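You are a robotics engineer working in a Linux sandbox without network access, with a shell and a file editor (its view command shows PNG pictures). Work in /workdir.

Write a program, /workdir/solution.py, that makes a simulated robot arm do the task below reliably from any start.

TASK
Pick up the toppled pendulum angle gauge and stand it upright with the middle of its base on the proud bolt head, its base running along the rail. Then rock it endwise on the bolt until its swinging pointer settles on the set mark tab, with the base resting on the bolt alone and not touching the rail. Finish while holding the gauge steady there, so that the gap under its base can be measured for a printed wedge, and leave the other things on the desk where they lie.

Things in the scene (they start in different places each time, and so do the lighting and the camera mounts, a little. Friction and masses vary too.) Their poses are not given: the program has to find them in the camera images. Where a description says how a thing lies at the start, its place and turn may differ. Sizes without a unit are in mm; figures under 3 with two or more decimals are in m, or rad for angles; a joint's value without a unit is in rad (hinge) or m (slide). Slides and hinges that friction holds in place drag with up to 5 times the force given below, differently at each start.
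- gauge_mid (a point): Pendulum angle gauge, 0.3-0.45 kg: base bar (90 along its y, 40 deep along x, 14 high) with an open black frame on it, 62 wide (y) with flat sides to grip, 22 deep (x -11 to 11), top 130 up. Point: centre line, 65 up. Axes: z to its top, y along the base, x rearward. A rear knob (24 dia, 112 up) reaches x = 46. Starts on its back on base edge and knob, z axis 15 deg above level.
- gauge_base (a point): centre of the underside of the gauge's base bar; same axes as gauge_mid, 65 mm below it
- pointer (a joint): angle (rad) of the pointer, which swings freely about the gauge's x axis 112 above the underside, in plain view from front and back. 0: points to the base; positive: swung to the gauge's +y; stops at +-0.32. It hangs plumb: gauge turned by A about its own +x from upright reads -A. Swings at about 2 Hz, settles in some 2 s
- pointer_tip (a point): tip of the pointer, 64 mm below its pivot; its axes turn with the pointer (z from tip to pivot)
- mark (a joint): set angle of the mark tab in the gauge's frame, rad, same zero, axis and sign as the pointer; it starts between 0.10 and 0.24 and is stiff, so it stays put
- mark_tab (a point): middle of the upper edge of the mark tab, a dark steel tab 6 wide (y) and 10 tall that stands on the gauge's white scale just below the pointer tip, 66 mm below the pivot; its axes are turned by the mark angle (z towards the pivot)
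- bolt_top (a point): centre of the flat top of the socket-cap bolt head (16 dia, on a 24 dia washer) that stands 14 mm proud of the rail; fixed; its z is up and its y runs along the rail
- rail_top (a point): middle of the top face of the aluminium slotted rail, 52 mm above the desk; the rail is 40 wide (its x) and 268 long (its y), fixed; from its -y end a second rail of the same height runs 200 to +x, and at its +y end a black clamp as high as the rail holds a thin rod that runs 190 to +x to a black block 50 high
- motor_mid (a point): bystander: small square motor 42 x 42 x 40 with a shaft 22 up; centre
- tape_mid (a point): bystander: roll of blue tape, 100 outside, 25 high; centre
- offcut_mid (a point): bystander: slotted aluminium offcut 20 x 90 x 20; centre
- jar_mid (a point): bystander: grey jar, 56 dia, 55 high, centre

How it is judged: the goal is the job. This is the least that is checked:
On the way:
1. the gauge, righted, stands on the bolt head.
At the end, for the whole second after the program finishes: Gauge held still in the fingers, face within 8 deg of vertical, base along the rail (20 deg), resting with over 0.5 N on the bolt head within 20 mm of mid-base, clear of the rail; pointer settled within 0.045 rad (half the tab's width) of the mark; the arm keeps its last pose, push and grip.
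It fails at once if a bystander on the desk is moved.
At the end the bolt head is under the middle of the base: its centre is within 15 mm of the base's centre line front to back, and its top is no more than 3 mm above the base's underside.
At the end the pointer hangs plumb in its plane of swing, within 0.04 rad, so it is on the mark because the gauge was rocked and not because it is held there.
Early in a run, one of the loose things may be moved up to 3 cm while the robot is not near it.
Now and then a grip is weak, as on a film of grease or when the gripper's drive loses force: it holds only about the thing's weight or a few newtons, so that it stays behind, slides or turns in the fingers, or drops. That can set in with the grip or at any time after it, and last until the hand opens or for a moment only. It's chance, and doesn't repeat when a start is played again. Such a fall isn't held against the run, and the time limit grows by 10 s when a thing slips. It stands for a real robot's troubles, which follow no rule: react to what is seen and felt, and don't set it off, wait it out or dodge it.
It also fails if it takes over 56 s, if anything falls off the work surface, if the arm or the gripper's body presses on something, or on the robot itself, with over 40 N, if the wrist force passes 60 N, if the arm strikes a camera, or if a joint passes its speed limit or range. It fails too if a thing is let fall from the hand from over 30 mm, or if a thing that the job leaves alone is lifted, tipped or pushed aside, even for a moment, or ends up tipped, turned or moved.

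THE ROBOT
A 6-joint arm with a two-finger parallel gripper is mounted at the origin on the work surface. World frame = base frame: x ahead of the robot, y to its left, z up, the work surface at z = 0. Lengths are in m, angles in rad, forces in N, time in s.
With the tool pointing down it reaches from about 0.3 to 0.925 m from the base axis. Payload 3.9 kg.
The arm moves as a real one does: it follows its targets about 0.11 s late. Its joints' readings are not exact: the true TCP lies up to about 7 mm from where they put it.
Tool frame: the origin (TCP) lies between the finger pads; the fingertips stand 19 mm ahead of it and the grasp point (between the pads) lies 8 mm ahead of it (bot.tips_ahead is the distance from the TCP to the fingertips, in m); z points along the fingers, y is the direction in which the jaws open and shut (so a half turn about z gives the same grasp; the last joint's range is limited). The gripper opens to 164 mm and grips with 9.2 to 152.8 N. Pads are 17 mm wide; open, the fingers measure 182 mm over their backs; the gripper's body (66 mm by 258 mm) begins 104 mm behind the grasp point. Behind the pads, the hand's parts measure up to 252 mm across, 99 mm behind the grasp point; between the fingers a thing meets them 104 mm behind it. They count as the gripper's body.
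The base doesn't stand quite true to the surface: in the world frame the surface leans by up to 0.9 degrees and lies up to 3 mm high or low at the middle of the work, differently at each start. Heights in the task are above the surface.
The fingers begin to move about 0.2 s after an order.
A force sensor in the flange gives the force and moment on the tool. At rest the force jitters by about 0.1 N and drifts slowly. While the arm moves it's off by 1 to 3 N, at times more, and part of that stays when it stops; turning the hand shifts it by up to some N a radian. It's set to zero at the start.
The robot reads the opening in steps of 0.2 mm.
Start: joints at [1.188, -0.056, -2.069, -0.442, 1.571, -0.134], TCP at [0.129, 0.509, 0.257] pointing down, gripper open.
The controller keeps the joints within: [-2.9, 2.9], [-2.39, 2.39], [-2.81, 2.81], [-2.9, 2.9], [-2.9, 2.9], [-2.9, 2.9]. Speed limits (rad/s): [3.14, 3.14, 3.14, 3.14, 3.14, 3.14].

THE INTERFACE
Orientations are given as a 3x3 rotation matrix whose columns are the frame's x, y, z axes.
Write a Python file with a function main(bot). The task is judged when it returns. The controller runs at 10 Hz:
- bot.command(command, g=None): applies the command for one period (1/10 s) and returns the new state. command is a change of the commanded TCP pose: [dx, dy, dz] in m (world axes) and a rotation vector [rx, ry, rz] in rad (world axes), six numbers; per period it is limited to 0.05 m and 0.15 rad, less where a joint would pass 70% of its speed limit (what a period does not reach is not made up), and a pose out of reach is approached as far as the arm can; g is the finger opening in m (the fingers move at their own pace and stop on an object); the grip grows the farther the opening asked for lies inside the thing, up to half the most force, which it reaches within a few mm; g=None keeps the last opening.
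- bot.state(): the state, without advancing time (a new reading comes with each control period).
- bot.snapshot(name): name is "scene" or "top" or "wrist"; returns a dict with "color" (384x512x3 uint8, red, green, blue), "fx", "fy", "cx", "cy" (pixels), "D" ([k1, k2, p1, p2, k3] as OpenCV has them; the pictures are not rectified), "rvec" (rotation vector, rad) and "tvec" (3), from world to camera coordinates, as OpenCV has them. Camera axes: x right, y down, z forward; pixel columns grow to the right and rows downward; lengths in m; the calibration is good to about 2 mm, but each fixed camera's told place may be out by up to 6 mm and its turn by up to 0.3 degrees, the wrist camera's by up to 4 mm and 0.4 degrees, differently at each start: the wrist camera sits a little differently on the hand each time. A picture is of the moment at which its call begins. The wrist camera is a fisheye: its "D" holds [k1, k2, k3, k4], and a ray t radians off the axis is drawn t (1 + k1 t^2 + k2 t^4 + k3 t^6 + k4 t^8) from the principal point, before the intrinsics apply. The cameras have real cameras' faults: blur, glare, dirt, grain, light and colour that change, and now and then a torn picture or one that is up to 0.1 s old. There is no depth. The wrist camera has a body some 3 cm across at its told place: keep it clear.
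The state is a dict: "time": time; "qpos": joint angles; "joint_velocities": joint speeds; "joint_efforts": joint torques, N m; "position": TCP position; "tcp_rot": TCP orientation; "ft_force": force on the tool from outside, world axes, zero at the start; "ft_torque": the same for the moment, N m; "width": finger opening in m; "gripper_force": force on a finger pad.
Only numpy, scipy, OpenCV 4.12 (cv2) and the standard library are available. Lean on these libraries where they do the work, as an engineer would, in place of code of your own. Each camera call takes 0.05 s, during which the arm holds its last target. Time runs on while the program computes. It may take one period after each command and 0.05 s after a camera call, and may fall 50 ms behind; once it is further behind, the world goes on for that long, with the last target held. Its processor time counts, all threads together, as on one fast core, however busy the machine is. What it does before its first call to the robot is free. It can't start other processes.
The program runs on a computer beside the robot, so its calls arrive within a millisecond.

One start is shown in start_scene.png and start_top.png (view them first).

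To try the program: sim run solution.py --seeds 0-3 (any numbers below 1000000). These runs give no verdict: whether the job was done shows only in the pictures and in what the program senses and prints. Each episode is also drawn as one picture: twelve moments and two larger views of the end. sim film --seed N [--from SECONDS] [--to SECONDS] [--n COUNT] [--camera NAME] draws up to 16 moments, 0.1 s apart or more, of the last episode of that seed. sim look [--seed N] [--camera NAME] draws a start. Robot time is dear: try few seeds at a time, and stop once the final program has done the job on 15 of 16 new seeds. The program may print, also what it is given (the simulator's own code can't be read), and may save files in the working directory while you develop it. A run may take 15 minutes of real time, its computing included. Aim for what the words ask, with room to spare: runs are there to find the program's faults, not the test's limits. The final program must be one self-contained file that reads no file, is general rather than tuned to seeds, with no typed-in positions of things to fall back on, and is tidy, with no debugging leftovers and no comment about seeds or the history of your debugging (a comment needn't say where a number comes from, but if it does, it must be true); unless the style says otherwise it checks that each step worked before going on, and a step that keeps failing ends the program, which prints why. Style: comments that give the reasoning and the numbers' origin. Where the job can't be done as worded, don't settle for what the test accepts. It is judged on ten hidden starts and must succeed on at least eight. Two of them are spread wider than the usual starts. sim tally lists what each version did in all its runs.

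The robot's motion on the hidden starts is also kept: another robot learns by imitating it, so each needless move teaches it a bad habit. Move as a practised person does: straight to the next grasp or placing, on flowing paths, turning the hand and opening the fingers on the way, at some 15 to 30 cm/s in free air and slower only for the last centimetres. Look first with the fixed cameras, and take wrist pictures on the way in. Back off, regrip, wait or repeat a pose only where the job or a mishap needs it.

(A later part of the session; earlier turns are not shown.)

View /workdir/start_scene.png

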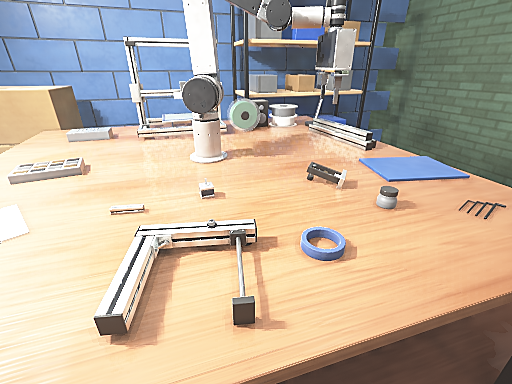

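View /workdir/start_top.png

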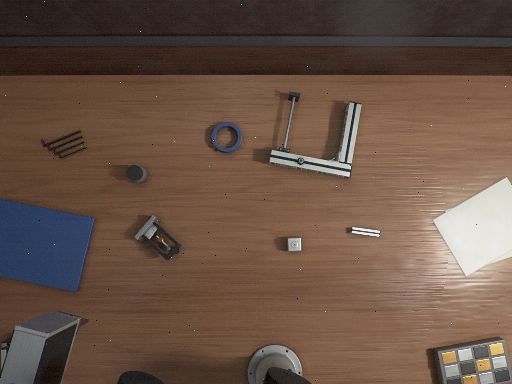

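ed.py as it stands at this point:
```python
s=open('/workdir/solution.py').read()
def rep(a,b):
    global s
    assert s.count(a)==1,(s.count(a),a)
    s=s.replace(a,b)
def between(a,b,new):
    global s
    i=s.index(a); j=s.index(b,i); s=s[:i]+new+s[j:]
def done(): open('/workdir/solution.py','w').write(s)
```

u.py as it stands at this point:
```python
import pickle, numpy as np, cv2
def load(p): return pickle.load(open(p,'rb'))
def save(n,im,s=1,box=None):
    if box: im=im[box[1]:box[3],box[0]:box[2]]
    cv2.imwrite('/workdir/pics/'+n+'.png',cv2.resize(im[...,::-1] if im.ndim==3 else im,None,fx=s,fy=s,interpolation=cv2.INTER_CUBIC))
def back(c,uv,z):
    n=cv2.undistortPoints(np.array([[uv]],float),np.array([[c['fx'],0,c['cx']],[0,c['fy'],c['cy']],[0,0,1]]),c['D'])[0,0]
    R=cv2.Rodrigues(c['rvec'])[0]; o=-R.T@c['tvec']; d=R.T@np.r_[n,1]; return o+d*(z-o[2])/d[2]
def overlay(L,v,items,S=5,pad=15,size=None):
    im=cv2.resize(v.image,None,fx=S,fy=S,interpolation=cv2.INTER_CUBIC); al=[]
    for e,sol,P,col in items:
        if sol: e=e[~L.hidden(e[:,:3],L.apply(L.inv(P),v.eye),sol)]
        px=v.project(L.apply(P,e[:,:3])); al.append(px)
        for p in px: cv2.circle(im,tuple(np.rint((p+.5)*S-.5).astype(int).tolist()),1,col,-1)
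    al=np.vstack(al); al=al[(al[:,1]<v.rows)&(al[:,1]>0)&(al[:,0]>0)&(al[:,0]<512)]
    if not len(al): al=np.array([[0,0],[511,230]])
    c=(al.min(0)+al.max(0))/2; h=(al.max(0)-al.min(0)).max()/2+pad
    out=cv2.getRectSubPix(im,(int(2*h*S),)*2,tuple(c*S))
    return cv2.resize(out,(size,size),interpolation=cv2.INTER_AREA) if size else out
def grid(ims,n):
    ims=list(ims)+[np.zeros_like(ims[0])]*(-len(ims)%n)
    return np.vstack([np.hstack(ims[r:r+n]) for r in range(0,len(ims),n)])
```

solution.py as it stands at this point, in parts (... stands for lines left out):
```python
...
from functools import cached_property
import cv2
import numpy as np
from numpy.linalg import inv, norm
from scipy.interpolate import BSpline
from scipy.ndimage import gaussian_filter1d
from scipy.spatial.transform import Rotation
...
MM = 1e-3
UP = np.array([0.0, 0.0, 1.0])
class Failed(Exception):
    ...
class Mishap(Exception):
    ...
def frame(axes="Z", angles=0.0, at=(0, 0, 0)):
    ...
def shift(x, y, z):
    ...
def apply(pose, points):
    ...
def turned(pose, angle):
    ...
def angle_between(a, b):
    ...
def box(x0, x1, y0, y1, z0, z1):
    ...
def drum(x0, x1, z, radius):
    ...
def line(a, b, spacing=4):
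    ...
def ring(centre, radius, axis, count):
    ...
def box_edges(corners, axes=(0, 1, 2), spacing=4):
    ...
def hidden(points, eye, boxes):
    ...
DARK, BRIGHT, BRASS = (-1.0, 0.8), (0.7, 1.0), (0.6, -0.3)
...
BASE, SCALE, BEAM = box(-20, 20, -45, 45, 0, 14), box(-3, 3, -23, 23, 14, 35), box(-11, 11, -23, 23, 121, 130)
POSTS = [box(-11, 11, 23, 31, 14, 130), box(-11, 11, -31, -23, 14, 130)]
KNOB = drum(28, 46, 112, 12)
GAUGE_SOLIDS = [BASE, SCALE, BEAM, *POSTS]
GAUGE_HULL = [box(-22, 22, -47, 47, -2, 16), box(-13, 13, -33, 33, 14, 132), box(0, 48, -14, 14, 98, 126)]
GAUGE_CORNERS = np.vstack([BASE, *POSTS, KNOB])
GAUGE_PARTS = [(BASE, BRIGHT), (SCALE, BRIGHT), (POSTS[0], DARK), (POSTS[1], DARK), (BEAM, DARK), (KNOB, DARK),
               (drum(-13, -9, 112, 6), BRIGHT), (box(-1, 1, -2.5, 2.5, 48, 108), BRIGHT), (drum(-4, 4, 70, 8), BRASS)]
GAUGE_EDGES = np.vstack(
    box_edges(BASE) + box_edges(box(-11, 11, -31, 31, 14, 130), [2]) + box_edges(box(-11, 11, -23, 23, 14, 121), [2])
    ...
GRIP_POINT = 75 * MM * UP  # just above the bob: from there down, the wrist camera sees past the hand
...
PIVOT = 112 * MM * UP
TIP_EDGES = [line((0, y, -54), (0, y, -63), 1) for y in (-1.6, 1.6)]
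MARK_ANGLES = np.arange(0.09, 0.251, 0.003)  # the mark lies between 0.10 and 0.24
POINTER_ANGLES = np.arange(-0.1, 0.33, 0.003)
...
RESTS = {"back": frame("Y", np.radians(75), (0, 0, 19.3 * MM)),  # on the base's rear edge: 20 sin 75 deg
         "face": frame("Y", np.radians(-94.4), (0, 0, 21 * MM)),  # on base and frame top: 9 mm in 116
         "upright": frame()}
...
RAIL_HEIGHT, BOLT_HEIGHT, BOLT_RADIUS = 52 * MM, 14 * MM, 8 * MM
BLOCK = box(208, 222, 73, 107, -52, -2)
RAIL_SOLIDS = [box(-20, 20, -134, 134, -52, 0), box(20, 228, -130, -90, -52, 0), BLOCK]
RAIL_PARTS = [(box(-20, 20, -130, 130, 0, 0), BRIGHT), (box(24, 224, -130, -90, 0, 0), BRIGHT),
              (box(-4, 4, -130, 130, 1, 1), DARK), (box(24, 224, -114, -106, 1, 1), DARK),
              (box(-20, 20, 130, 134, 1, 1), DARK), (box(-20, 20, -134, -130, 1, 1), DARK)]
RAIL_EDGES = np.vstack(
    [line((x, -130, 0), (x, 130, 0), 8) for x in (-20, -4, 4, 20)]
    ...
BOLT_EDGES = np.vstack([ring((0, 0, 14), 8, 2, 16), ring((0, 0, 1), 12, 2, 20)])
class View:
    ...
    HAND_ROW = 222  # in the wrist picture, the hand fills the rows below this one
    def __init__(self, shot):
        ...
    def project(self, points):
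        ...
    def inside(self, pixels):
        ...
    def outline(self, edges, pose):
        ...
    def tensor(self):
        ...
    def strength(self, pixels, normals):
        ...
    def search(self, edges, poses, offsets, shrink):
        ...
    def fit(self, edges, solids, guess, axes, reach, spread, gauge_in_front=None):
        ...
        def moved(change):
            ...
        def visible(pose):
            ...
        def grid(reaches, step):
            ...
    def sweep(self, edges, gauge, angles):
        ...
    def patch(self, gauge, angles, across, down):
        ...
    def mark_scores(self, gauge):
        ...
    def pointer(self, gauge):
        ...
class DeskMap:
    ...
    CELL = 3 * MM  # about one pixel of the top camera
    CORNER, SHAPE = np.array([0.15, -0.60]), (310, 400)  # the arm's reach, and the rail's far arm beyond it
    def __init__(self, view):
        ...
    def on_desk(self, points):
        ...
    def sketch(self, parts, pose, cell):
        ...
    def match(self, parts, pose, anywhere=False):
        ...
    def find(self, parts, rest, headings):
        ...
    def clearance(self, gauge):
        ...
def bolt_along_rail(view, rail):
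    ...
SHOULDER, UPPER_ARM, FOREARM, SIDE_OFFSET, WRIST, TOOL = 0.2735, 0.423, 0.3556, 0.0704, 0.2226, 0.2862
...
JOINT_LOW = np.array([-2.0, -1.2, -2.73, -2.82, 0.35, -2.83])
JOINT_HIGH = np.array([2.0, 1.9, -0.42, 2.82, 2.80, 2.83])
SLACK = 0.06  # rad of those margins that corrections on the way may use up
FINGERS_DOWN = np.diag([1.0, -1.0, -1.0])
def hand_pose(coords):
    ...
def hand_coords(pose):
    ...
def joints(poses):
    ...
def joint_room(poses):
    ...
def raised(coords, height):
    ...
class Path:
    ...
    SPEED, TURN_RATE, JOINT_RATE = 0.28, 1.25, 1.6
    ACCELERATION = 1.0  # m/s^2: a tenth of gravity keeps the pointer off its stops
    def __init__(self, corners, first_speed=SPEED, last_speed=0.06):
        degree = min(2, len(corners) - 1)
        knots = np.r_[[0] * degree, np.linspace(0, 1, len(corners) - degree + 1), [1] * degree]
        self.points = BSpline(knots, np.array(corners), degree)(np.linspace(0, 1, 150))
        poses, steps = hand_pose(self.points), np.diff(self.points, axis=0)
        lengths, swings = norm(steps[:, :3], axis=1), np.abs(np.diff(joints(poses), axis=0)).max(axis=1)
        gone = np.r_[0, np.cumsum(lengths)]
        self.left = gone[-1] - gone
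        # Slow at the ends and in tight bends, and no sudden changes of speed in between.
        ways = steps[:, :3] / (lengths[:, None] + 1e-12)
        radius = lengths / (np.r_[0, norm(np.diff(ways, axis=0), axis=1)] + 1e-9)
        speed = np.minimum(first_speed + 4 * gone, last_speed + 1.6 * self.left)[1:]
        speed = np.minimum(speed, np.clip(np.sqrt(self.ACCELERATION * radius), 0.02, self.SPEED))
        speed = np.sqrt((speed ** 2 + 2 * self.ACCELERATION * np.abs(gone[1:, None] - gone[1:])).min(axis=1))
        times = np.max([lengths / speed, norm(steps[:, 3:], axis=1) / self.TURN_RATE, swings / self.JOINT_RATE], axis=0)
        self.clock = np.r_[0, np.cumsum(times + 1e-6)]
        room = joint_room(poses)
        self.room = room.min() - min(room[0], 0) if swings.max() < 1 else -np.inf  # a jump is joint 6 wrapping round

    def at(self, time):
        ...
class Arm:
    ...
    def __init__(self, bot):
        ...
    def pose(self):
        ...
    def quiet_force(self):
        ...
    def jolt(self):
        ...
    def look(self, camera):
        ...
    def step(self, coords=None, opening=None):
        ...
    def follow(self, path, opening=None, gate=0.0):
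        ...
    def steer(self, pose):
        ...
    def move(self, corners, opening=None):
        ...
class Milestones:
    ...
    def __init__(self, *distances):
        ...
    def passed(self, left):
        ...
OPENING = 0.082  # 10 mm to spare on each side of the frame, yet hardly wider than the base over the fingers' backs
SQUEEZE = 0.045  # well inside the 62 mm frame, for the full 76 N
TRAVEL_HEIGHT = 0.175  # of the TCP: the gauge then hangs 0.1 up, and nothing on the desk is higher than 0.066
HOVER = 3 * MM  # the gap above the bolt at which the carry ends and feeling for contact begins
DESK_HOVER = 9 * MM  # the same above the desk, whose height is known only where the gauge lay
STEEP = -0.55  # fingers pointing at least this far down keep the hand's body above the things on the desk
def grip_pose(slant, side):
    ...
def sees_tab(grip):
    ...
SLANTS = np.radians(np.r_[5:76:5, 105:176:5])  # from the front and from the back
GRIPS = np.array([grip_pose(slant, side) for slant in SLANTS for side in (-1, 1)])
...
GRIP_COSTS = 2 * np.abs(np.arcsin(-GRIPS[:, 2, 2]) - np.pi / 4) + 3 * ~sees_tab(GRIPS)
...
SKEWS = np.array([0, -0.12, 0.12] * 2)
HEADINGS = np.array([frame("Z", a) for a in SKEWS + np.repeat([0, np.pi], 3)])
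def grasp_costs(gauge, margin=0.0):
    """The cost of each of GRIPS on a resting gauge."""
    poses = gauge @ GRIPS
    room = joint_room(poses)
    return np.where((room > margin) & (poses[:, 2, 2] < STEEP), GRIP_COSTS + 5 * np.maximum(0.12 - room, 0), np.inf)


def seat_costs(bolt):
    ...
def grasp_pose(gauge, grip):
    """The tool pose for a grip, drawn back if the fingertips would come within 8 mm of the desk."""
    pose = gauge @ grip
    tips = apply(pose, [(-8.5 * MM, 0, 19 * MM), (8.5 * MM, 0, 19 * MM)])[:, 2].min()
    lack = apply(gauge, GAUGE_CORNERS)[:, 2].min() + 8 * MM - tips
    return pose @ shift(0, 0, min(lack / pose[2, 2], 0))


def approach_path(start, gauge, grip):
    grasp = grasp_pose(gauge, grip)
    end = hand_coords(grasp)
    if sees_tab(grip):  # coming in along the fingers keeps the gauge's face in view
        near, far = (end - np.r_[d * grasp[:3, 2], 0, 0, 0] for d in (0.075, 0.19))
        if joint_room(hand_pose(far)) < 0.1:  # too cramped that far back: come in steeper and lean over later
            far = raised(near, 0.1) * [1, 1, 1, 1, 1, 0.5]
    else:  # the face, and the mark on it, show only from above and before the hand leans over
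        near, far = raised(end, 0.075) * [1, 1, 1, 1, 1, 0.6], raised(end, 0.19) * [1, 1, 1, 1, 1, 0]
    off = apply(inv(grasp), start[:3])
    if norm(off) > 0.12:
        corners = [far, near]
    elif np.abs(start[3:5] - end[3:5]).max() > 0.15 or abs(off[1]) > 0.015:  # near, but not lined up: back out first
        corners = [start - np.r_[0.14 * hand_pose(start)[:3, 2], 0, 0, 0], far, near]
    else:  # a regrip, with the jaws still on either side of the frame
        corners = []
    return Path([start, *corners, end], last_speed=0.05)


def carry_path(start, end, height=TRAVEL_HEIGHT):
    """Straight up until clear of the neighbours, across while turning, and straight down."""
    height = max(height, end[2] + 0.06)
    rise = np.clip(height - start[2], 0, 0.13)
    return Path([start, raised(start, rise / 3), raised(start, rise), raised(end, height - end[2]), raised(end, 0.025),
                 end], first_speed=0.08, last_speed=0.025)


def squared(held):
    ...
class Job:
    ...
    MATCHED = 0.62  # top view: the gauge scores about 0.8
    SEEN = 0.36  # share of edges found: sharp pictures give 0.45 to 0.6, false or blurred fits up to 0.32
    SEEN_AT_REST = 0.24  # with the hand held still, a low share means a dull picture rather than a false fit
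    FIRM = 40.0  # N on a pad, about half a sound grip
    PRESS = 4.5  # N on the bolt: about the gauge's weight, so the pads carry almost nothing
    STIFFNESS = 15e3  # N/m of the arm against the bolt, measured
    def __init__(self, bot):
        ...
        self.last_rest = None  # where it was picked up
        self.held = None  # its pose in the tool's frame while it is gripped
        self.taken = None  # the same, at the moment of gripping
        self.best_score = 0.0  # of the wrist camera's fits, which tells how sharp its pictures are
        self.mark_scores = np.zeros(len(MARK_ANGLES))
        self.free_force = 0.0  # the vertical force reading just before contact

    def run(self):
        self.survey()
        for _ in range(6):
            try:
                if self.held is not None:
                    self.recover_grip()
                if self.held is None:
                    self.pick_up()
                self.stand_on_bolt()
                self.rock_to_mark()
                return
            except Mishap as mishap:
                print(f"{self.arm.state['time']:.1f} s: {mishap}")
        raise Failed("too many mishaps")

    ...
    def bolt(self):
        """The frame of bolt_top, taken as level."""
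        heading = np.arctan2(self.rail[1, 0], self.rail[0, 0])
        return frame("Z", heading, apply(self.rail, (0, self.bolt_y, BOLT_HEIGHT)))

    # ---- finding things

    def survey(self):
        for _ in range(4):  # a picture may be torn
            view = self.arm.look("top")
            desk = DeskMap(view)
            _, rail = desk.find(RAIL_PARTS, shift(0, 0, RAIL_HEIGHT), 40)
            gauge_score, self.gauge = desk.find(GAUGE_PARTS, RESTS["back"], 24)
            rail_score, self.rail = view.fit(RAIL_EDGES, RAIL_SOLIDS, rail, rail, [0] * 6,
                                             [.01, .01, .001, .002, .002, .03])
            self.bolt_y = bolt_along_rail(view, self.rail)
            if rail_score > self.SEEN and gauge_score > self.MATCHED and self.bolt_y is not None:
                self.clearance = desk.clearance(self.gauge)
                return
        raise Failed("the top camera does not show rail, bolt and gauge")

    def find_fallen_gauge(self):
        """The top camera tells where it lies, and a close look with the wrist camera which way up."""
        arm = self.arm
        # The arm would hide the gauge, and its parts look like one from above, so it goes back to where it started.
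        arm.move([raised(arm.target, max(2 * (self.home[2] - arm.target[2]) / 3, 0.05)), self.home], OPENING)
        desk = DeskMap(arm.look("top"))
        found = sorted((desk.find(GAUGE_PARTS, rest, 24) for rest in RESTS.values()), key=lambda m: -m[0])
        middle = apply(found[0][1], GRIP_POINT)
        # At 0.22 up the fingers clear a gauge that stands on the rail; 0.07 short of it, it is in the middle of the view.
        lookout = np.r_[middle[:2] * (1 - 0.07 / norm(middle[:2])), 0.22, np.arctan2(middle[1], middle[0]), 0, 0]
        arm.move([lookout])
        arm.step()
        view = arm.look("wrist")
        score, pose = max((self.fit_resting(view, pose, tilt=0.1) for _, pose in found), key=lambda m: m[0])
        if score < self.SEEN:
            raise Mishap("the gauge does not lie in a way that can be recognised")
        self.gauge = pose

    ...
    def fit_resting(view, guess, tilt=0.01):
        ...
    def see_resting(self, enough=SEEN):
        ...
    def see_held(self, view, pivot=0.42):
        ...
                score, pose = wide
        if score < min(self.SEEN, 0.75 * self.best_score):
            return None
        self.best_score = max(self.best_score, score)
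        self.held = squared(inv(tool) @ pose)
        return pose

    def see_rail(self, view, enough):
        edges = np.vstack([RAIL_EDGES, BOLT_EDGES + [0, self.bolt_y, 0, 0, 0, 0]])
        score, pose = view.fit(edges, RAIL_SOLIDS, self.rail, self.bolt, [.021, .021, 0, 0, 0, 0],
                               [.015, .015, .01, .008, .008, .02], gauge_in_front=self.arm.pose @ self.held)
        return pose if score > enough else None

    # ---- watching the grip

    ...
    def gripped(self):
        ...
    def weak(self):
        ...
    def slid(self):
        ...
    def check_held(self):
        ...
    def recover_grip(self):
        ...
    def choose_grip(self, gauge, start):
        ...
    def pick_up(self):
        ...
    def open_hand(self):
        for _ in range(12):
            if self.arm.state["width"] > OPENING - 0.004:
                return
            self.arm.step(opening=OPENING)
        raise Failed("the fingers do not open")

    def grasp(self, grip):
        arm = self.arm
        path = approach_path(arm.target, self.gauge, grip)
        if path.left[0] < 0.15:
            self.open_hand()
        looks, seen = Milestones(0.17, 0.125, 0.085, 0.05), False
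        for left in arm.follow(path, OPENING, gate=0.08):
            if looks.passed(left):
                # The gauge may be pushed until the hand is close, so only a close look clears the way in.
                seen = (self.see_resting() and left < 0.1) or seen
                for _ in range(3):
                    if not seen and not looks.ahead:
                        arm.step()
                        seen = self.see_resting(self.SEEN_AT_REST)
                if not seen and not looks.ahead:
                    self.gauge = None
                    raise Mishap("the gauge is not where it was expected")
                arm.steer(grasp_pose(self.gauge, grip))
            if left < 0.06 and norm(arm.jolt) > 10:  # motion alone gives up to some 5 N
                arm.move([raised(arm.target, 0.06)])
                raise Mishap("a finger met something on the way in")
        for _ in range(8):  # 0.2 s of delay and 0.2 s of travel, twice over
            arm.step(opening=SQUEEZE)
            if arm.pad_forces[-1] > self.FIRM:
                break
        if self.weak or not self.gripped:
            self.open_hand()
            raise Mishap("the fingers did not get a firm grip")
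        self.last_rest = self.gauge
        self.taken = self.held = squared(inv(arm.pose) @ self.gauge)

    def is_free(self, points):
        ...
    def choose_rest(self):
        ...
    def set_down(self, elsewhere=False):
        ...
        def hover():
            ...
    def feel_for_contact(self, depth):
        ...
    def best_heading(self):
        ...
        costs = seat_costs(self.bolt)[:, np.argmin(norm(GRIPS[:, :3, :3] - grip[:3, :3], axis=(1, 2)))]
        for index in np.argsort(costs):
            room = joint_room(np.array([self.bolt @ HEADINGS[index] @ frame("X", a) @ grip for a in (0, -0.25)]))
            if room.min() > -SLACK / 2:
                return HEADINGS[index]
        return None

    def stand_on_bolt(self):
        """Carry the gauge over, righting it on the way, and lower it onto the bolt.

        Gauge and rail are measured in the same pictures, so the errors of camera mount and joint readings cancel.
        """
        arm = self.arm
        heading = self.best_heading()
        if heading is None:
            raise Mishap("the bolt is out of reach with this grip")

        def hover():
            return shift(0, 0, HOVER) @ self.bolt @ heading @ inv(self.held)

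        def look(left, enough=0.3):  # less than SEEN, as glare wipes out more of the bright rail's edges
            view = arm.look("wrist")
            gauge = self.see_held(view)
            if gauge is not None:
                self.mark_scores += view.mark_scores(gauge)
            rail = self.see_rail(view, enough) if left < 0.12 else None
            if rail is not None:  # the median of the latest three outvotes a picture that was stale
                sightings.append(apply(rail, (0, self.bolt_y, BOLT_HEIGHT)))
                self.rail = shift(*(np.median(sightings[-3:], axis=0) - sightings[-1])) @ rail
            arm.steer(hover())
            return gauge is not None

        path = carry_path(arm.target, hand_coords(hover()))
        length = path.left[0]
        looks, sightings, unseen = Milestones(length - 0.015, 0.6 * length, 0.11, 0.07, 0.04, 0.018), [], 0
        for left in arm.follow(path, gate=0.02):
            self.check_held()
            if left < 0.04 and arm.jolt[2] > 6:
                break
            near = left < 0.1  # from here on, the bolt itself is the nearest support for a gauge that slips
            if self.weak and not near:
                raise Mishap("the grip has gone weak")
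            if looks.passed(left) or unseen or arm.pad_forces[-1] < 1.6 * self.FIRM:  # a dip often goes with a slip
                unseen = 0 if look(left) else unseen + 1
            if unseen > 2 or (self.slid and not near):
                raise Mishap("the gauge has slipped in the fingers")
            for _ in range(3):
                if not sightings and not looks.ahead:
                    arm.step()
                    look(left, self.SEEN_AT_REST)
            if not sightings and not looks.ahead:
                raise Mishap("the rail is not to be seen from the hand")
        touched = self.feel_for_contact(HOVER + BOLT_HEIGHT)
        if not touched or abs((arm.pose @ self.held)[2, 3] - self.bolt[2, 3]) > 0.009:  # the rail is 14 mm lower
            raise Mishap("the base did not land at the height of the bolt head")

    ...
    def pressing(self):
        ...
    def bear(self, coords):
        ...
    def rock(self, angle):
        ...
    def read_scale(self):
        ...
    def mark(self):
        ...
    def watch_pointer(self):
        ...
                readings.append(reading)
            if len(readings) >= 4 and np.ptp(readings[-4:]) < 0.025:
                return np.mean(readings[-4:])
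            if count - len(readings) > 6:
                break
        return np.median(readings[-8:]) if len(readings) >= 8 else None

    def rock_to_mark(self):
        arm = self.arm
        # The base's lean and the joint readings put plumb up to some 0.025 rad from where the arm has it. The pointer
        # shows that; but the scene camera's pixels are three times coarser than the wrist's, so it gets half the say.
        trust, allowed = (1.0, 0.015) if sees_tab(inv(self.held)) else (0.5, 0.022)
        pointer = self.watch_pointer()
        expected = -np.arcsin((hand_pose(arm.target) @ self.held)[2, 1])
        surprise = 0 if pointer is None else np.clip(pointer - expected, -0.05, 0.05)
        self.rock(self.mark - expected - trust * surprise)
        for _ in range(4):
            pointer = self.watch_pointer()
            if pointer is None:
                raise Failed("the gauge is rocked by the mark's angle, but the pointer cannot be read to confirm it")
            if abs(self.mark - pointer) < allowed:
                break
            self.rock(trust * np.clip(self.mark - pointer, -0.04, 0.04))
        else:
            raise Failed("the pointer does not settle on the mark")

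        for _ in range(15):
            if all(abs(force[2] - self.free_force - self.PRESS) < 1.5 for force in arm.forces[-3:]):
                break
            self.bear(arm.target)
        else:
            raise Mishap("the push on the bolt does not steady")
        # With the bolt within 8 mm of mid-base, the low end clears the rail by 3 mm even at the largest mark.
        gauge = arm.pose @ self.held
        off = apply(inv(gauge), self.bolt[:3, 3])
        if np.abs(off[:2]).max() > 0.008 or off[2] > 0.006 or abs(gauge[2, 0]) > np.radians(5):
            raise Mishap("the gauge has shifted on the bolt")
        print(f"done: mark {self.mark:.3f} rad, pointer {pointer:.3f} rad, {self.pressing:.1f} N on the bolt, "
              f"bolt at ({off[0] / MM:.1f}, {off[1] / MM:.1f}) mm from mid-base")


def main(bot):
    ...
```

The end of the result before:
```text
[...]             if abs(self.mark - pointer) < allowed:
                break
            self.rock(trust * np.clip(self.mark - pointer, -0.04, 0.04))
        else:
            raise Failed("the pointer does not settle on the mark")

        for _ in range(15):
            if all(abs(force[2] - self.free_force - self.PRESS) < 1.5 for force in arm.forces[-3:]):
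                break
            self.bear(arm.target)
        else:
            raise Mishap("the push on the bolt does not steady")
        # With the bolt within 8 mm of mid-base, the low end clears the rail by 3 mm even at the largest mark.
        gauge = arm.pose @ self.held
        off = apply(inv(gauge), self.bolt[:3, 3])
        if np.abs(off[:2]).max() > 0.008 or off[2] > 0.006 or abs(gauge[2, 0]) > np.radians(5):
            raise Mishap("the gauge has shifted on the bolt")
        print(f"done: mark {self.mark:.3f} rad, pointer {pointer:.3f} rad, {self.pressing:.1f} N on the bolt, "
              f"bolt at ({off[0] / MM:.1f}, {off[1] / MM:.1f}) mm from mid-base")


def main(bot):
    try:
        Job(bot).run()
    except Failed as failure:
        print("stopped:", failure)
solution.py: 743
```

```bash
cd /workdir; python3 - <<'E'
from ed import *
rep("# At 0.22 up the fingers clear a gauge that stands on the rail; 0.07 short of it, it is in the middle of the view.","# From 0.22 up the fingers clear even a gauge on the rail; stopping 0.07 short puts it in the middle of the view.".replace("in the middle of the view","mid-picture"))
rep("        looks, sightings, unseen = Milestones(length - 0.015, 0.6 * length, 0.11, 0.07, 0.04, 0.018), [], 0\n",
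"        # Early looks catch a slip while the gauge is still low; late ones, when the hand is slow, measure the rail.\n        looks = Milestones(length - 0.015, length - 0.06, 0.55 * length, 0.11, 0.07, 0.04, 0.018)\n        sightings, unseen = [], 0\n")
rep("put plumb up to some 0.025 rad from where the arm has it. The pointer\n        # shows that; but the scene camera's pixels are three times coarser than the wrist's, so it gets half the say.",
"put plumb a few 0.01 rad from where the arm has it. The pointer shows\n        # that; but the scene camera's pixels are three times coarser than the wrist's, so it gets half the say.")
rep("        return Path" ,"        return Path") if False else None
rep('''    def stand_on_bolt(self):
        """Carry''','''    def stand_on_bolt(self):
        """Carry''')
rep("    def run(self):\n","    def run(self):\n        \"\"\"Do the steps in order. After a mishap, take up from wherever the gauge now is.\"\"\"\n")
rep("    def survey(self):\n","    def survey(self):\n        \"\"\"Find rail, bolt and gauge from above, before the arm is in the way.\"\"\"\n")
rep("    def grasp(self, grip):\n","    def grasp(self, grip):\n        \"\"\"Move in, correcting the aim from wrist pictures on the way, and close on the frame's sides.\"\"\"\n")
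rep("    def rock_to_mark(self):\n","    def rock_to_mark(self):\n        \"\"\"Read the standing gauge, rock it by what the pointer lacks, and check the result.\"\"\"\n")
rep("    def see_rail(self, view, enough):\n","    def see_rail(self, view, enough):\n        \"\"\"The rail's pose from a wrist picture in which the held gauge hides part of it, or None.\"\"\"\n")
rep("def approach_path(start, gauge, grip):\n","def approach_path(start, gauge, grip):\n    \"\"\"From the hand coordinates `start` to a grip on the resting gauge.\"\"\"\n")
rep("        # Slow at the ends","\n        # Slow at the ends")
rep("        room = joint_room(poses)\n        self.room","\n        # The least room in the joints on the way; a start that is already short of room is not held against the path.\n        room = joint_room(poses)\n        self.room")
done()
E
awk 'length>120{print FILENAME": "FNR}' solution.py
cat > mc2.py <<'E'
from solution import *; from u import load
g=load('d/g0.pkl')
class B:
    def state(s): return g['state']
j=Job(B()); rng=np.random.default_rng(1); wide=.04; o=[]
BODY=np.vstack([box(-33,33,-129,129,-200,-96),box(51,81,-34,-4,-229,-199)])
for i in range(400):
    G=frame('Z',rng.uniform(-np.pi,np.pi))@RESTS['back']; G[:2,3]+=np.array([rng.uniform(.42-wide,.63+wide),rng.uniform(.12-wide,.31+wide)])-apply(G,[0,0,.065])[:2]
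    j.rail=frame('Z',rng.uniform(-.26,.26),(rng.uniform(.48-wide,.68+wide),rng.uniform(-.22-wide,-.08+wide),.052)); j.bolt_y=rng.uniform(-.05,.05)
    gr=j.choose_grip(G,j.home)
    if gr is None: continue
    j.held=inv(gr); a=approach_path(j.home,G,gr); c=carry_path(a.points[-1],hand_coords(j.bolt@j.best_heading()@gr)); T=hand_pose(c.points)
    far=(norm(c.points[:,:2]-c.points[0,:2],axis=1)>.008)&(norm(c.points[:,:2]-c.points[-1,:2],axis=1)>.008)
    w=T[:,:3,3]-TOOL*T[:,:3,2]
    o.append((min(apply(t@j.held,GAUGE_CORNERS)[:,2].min() for t in T[far]),min(apply(t,BODY)[:,2].min() for t in np.vstack([T,hand_pose(a.points)])),c.room,norm(w-[1.175,-.188,.403],axis=1).min(),-a.clock[-1],-c.clock[-1]))
print(np.percentile(o,[0,5,50],axis=0).round(3))
E
python3 mc2.py
```

```text
[[ 0.1    0.071 -0.011  0.321 -4.341 -6.533]
 [ 0.1    0.08   0.015  0.339 -3.942 -4.178]
 [ 0.101  0.112  0.13   0.432 -3.186 -3.427]]
```

```bash
cd /workdir; sim run solution.py --seeds 200-207 | cut -c1-250
```

```text
seed 200: ran (13.43 s, 0.13 s of it while the program computed)
  peaks (forces smoothed over 0.04 s; joint_speed as a share of its limit): {'wrist_N': 13.58, 'joint_speed': 0.51}
  printed:
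    done: mark 0.210 rad, pointer 0.218 rad, 4.5 N on the bolt, bolt at (-0.0, 0.3) mm from mid-base
seed 201: ran (13.46 s, 0.36 s of it while the program computed)
  peaks (forces smoothed over 0.04 s; joint_speed as a share of its limit): {'wrist_N': 8.37, 'joint_speed': 0.51}
  printed:
    done: mark 0.237 rad, pointer 0.247 rad, 5.2 N on the bolt, bolt at (-0.4, -0.2) mm from mid-base
seed 202: ran (13.78 s, 0.18 s of it while the program computed)
  peaks (forces smoothed over 0.04 s; joint_speed as a share of its limit): {'wrist_N': 8.77, 'joint_speed': 0.5}
  printed:
    done: mark 0.141 rad, pointer 0.140 rad, 3.9 N on the bolt, bolt at (0.1, 0.2) mm from mid-base
seed 203: ran (12.98 s, 0.18 s of it while the program computed)
  peaks (forces smoothed over 0.04 s; joint_speed as a share of its limit): {'wrist_N': 7.56, 'joint_speed': 0.51}
  printed:
    done: mark 0.141 rad, pointer 0.143 rad, 4.4 N on the bolt, bolt at (-1.0, -0.2) mm from mid-base
seed 204: ran (12.92 s, 0.22 s of it while the program computed)
  peaks (forces smoothed over 0.04 s; joint_speed as a share of its limit): {'wrist_N': 10.16, 'joint_speed': 0.51}
  printed:
    done: mark 0.165 rad, pointer 0.179 rad, 5.4 N on the bolt, bolt at (-0.1, 0.4) mm from mid-base
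seed 205: ran (13.95 s, 0.15 s of it while the program computed)
  peaks (forces smoothed over 0.04 s; joint_speed as a share of its limit): {'wrist_N': 7.57, 'joint_speed': 0.62}
  printed:
    done: mark 0.174 rad, pointer 0.170 rad, 4.1 N on the bolt, bolt at (-0.5, 0.1) mm from mid-base
seed 206: ran (12.87 s, 0.17 s of it while the program computed)
  peaks (forces smoothed over 0.04 s; joint_speed as a share of its limit): {'wrist_N': 12.7, 'joint_speed': 0.5}
  printed:
    done: mark 0.231 rad, pointer 0.234 rad, 5.1 N on the bolt, bolt at (0.0, 0.3) mm from mid-base
seed 207: ran (14.11 s, 0.21 s of it while the program computed)
  peaks (forces smoothed over 0.04 s; joint_speed as a share of its limit): {'wrist_N': 7.75, 'joint_speed': 0.36}
  printed:
    done: mark 0.240 rad, pointer 0.254 rad, 4.0 N on the bolt, bolt at (-1.1, 0.6) mm from mid-base
seed 200 drawn, picture: /workdir/pics/film_32_200.png
seed 201 drawn, picture: /workdir/pics/film_32_201.png
seed 202 drawn, picture: /workdir/pics/film_32_202.png
seed 203 drawn, picture: /workdir/pics/film_32_203.png
seed 204 drawn, picture: /workdir/pics/film_32_204.png
seed 205 drawn, picture: /workdir/pics/film_32_205.png
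seed 206 drawn, picture: /workdir/pics/film_32_206.png
seed 207 drawn, picture: /workdir/pics/film_32_207.png
8 run
```

```bash
cd /workdir; sim run solution.py --seeds 208-215 | cut -c1-250 | grep -v drawn; cat > ends.py <<'E'
import cv2,numpy as np,glob,sys; from u import grid
ims=[]
for s in range(int(sys.argv[1]),int(sys.argv[2])+1):
    im=cv2.imread(sorted(glob.glob('pics/film_*_%d.png'%s))[-1])[675+130:675+270,245:395]; im=cv2.resize(im,None,fx=3,fy=3,interpolation=2); im=(255*(im/255)**.7).astype(np.uint8); cv2.putText(im,str(s),(3,18),0,.6,(255,0,255),2); ims.append(im)
cv2.imwrite('pics/m.png',grid(ims,4))
E
python3 ends.py 200 215
```

View /workdir/pics/m.png

```text
seed 208: ran (12.61 s, 0.21 s of it while the program computed)
  peaks (forces smoothed over 0.04 s; joint_speed as a share of its limit): {'wrist_N': 8.05, 'joint_speed': 0.51}
  printed:
    done: mark 0.213 rad, pointer 0.221 rad, 4.8 N on the bolt, bolt at (0.8, 0.1) mm from mid-base
seed 209: ran (13.53 s, 0.23 s of it while the program computed)
  peaks (forces smoothed over 0.04 s; joint_speed as a share of its limit): {'wrist_N': 7.97, 'joint_speed': 0.51}
  printed:
    done: mark 0.228 rad, pointer 0.224 rad, 3.8 N on the bolt, bolt at (-0.2, -0.3) mm from mid-base
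seed 210: ran (17.02 s, 0.23 s of it while the program computed)
  peaks (forces smoothed over 0.04 s; joint_speed as a share of its limit): {'wrist_N': 7.28, 'joint_speed': 0.51}
  printed:
    4.9 s: the gauge has slipped in the fingers
    done: mark 0.225 rad, pointer 0.227 rad, 4.5 N on the bolt, bolt at (-0.7, -0.2) mm from mid-base
seed 211: ran (13.32 s, 0.42 s of it while the program computed)
  peaks (forces smoothed over 0.04 s; joint_speed as a share of its limit): {'wrist_N': 11.21, 'joint_speed': 0.51}
  printed:
    done: mark 0.216 rad, pointer 0.227 rad, 5.3 N on the bolt, bolt at (0.6, 0.2) mm from mid-base
seed 212: ran (13.75 s, 0.25 s of it while the program computed)
  peaks (forces smoothed over 0.04 s; joint_speed as a share of its limit): {'wrist_N': 8.59, 'joint_speed': 0.51}
  printed:
    done: mark 0.207 rad, pointer 0.215 rad, 5.5 N on the bolt, bolt at (-0.6, 0.5) mm from mid-base
seed 213: ran (13.22 s, 0.23 s of it while the program computed)
  peaks (forces smoothed over 0.04 s; joint_speed as a share of its limit): {'wrist_N': 14.2, 'joint_speed': 0.51}
  printed:
    done: mark 0.213 rad, pointer 0.218 rad, 5.0 N on the bolt, bolt at (0.4, 0.5) mm from mid-base
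seed 214: ran (13.37 s, 0.28 s of it while the program computed)
  peaks (forces smoothed over 0.04 s; joint_speed as a share of its limit): {'wrist_N': 9.13, 'joint_speed': 0.43}
  printed:
    done: mark 0.114 rad, pointer 0.122 rad, 4.3 N on the bolt, bolt at (0.2, 0.1) mm from mid-base
seed 215: ran (12.74 s, 0.24 s of it while the program computed)
  peaks (forces smoothed over 0.04 s; joint_speed as a share of its limit): {'wrist_N': 7.9, 'joint_speed': 0.51}
  printed:
    done: mark 0.177 rad, pointer 0.185 rad, 5.0 N on the bolt, bolt at (-0.6, 0.1) mm from mid-base
8 run
```

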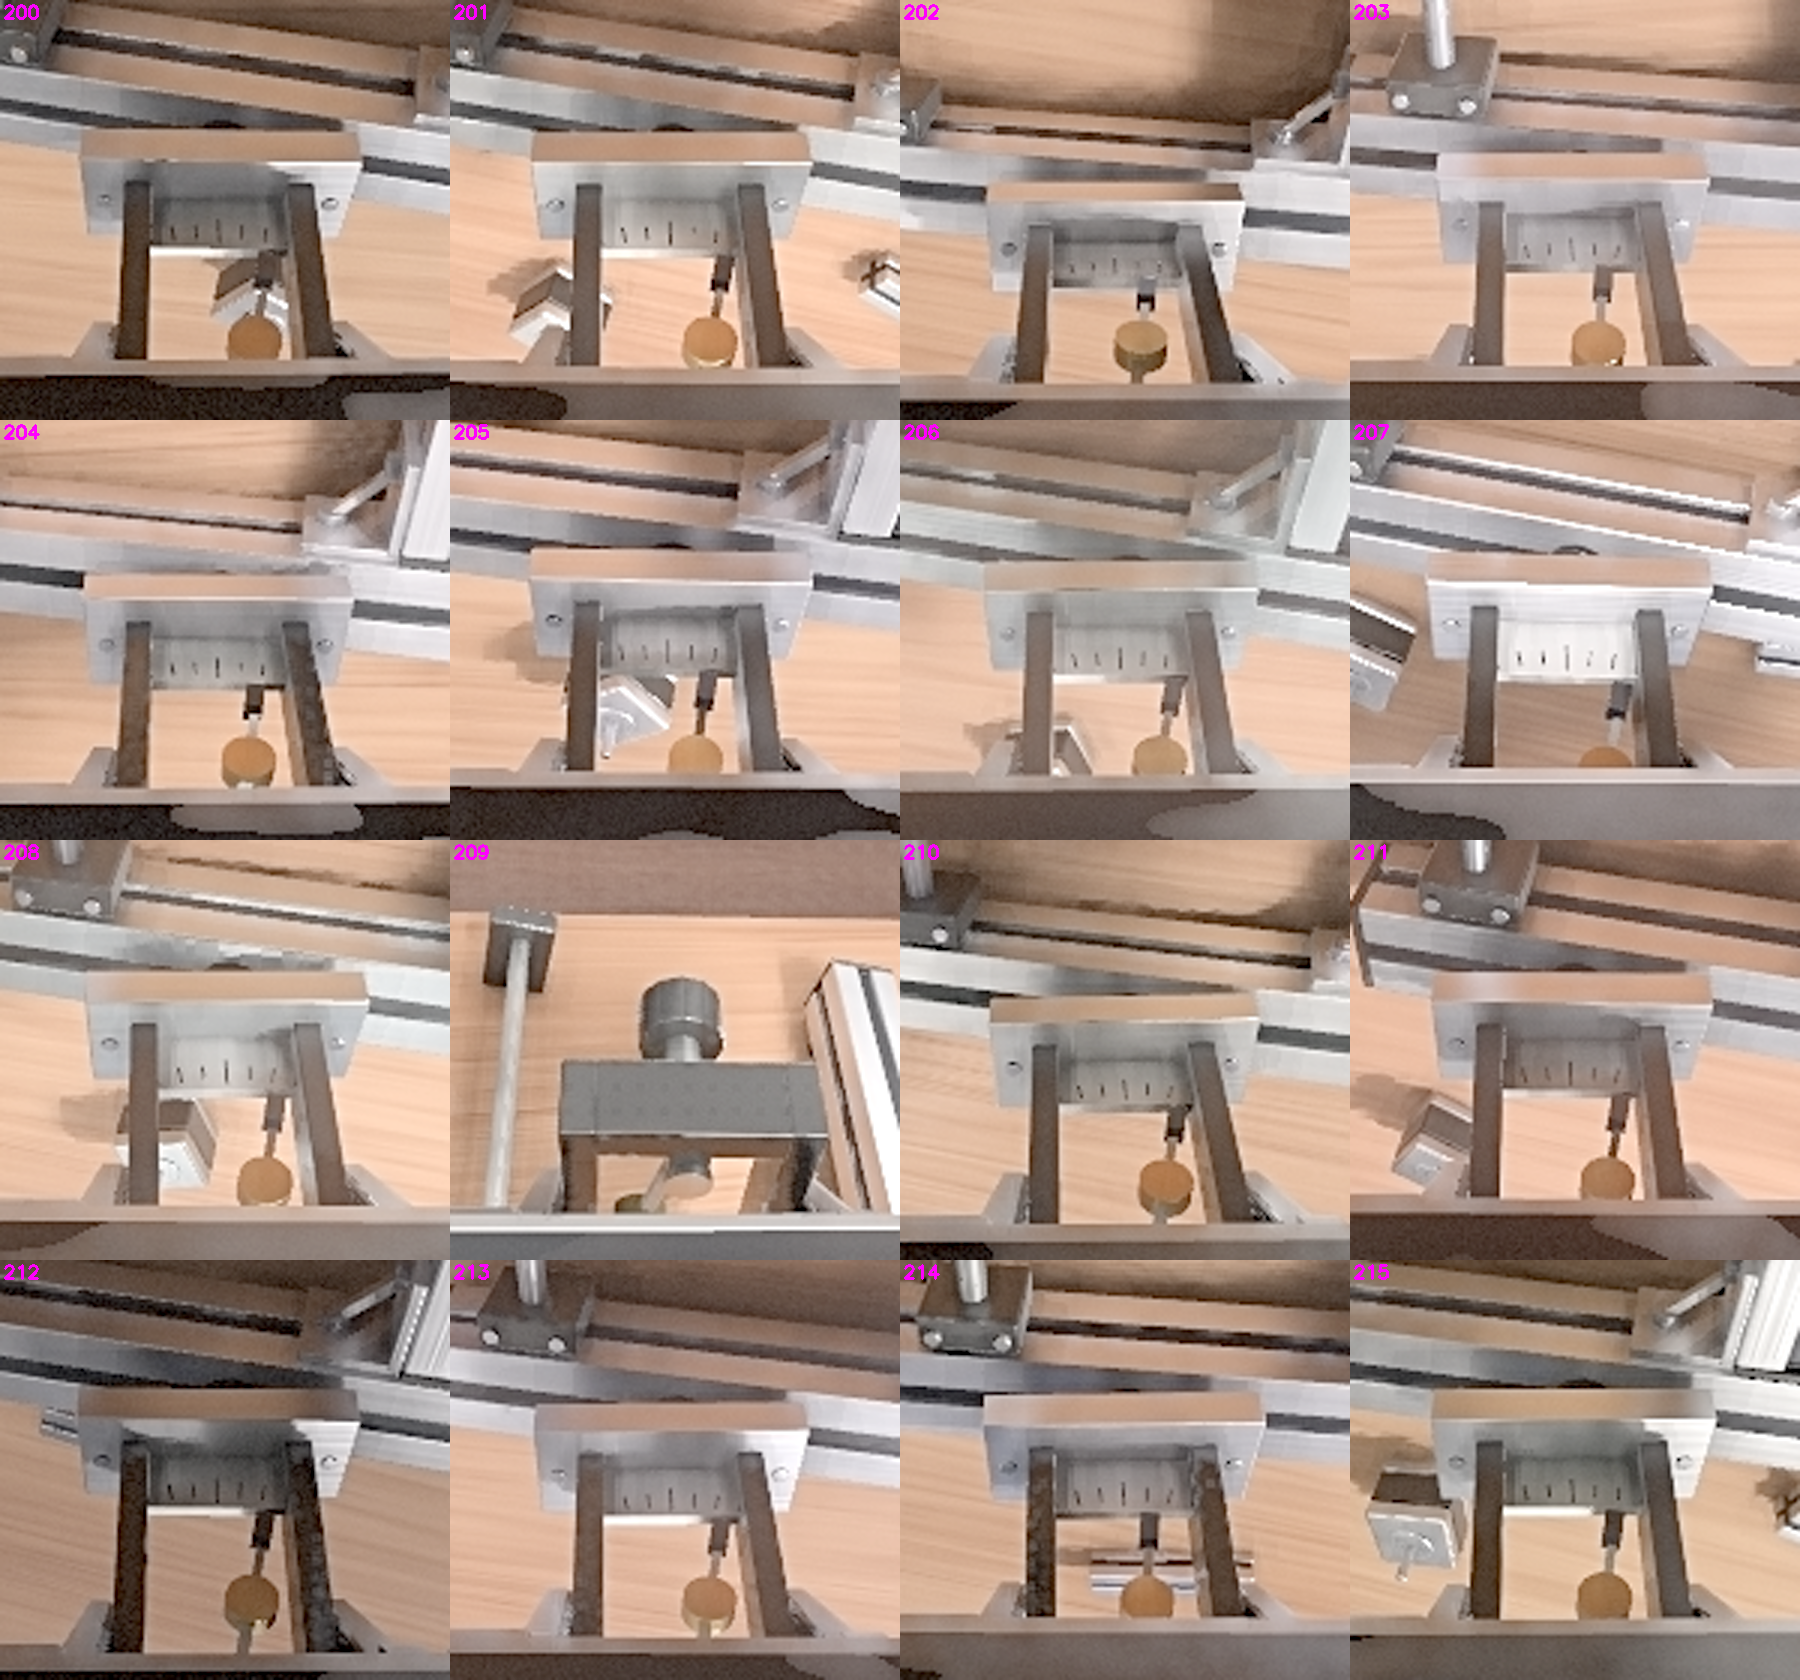

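```bash
cd /workdir; a=$(sim film --seed 209 --from 13.4 --to 13.5 --n 1 --camera scene | sed 's/.*: //'); b=$(sim film --seed 207 --from 14 --to 14.1 --n 1 --camera scene| sed 's/.*: //'); c=$(sim film --seed 210 --from 3.8 --to 9.5 --n 12 --camera scene| sed 's/.*: //'); echo $a $b $c; python3 -c "
import cv2,numpy as np
A=[cv2.imread(f) for f in ('$a','$b')]; print([x.shape for x in A])
def cr(x):
    h,w=x.shape[:2]; return cv2.resize(x[int(h*.3):int(h*.75),int(w*.15):int(w*.55)],(900,760),interpolation=2)
cv2.imwrite('pics/m.png',np.hstack([cr(x) for x in A]))"; cp $c pics/m2.png; sim tally | tail -8
```

View /workdir/pics/m.png

View /workdir/pics/m2.png

```text
/workdir/pics/part_0_209.png /workdir/pics/part_1_207.png /workdir/pics/part_2_210.png
[(450, 1200, 3), (450, 1200, 3)]
version 5, dev.py: 3 runs, on seeds 6,12,21; peak wrist force 12 N, highest fall 0 mm, largest shift of a thing to be left alone 0 mm
version 6, dev.py: 5 runs, on seeds 0-1,12,17,21; peak wrist force 10 N, highest fall 0 mm, largest shift of a thing to be left alone 0 mm
version 7, dev.py: 6 runs, on seeds 3,14,16,116,125,130; peak wrist force 9 N, highest fall 0 mm, largest shift of a thing to be left alone 2 mm
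version 8, dev2.py: 1 runs, on seeds 7; peak wrist force 10 N, highest fall 0 mm, largest shift of a thing to be left alone 0 mm
version 9, dev2.py: 1 runs, on seeds 8; peak wrist force 39 N, highest fall 0 mm, largest shift of a thing to be left alone 0 mm
version 10, dev2.py: 1 runs, on seeds 9; peak wrist force 36 N, highest fall 0 mm, largest shift of a thing to be left alone 0 mm
version 11, dev2.py: 1 runs, on seeds 19; peak wrist force 11 N, highest fall 0 mm, largest shift of a thing to be left alone 0 mm
version 12, solution.py as it stands: 16 runs, on seeds 200-215; peak wrist force 14 N, highest fall 0 mm, largest shift of a thing to be left alone 0 mm
```

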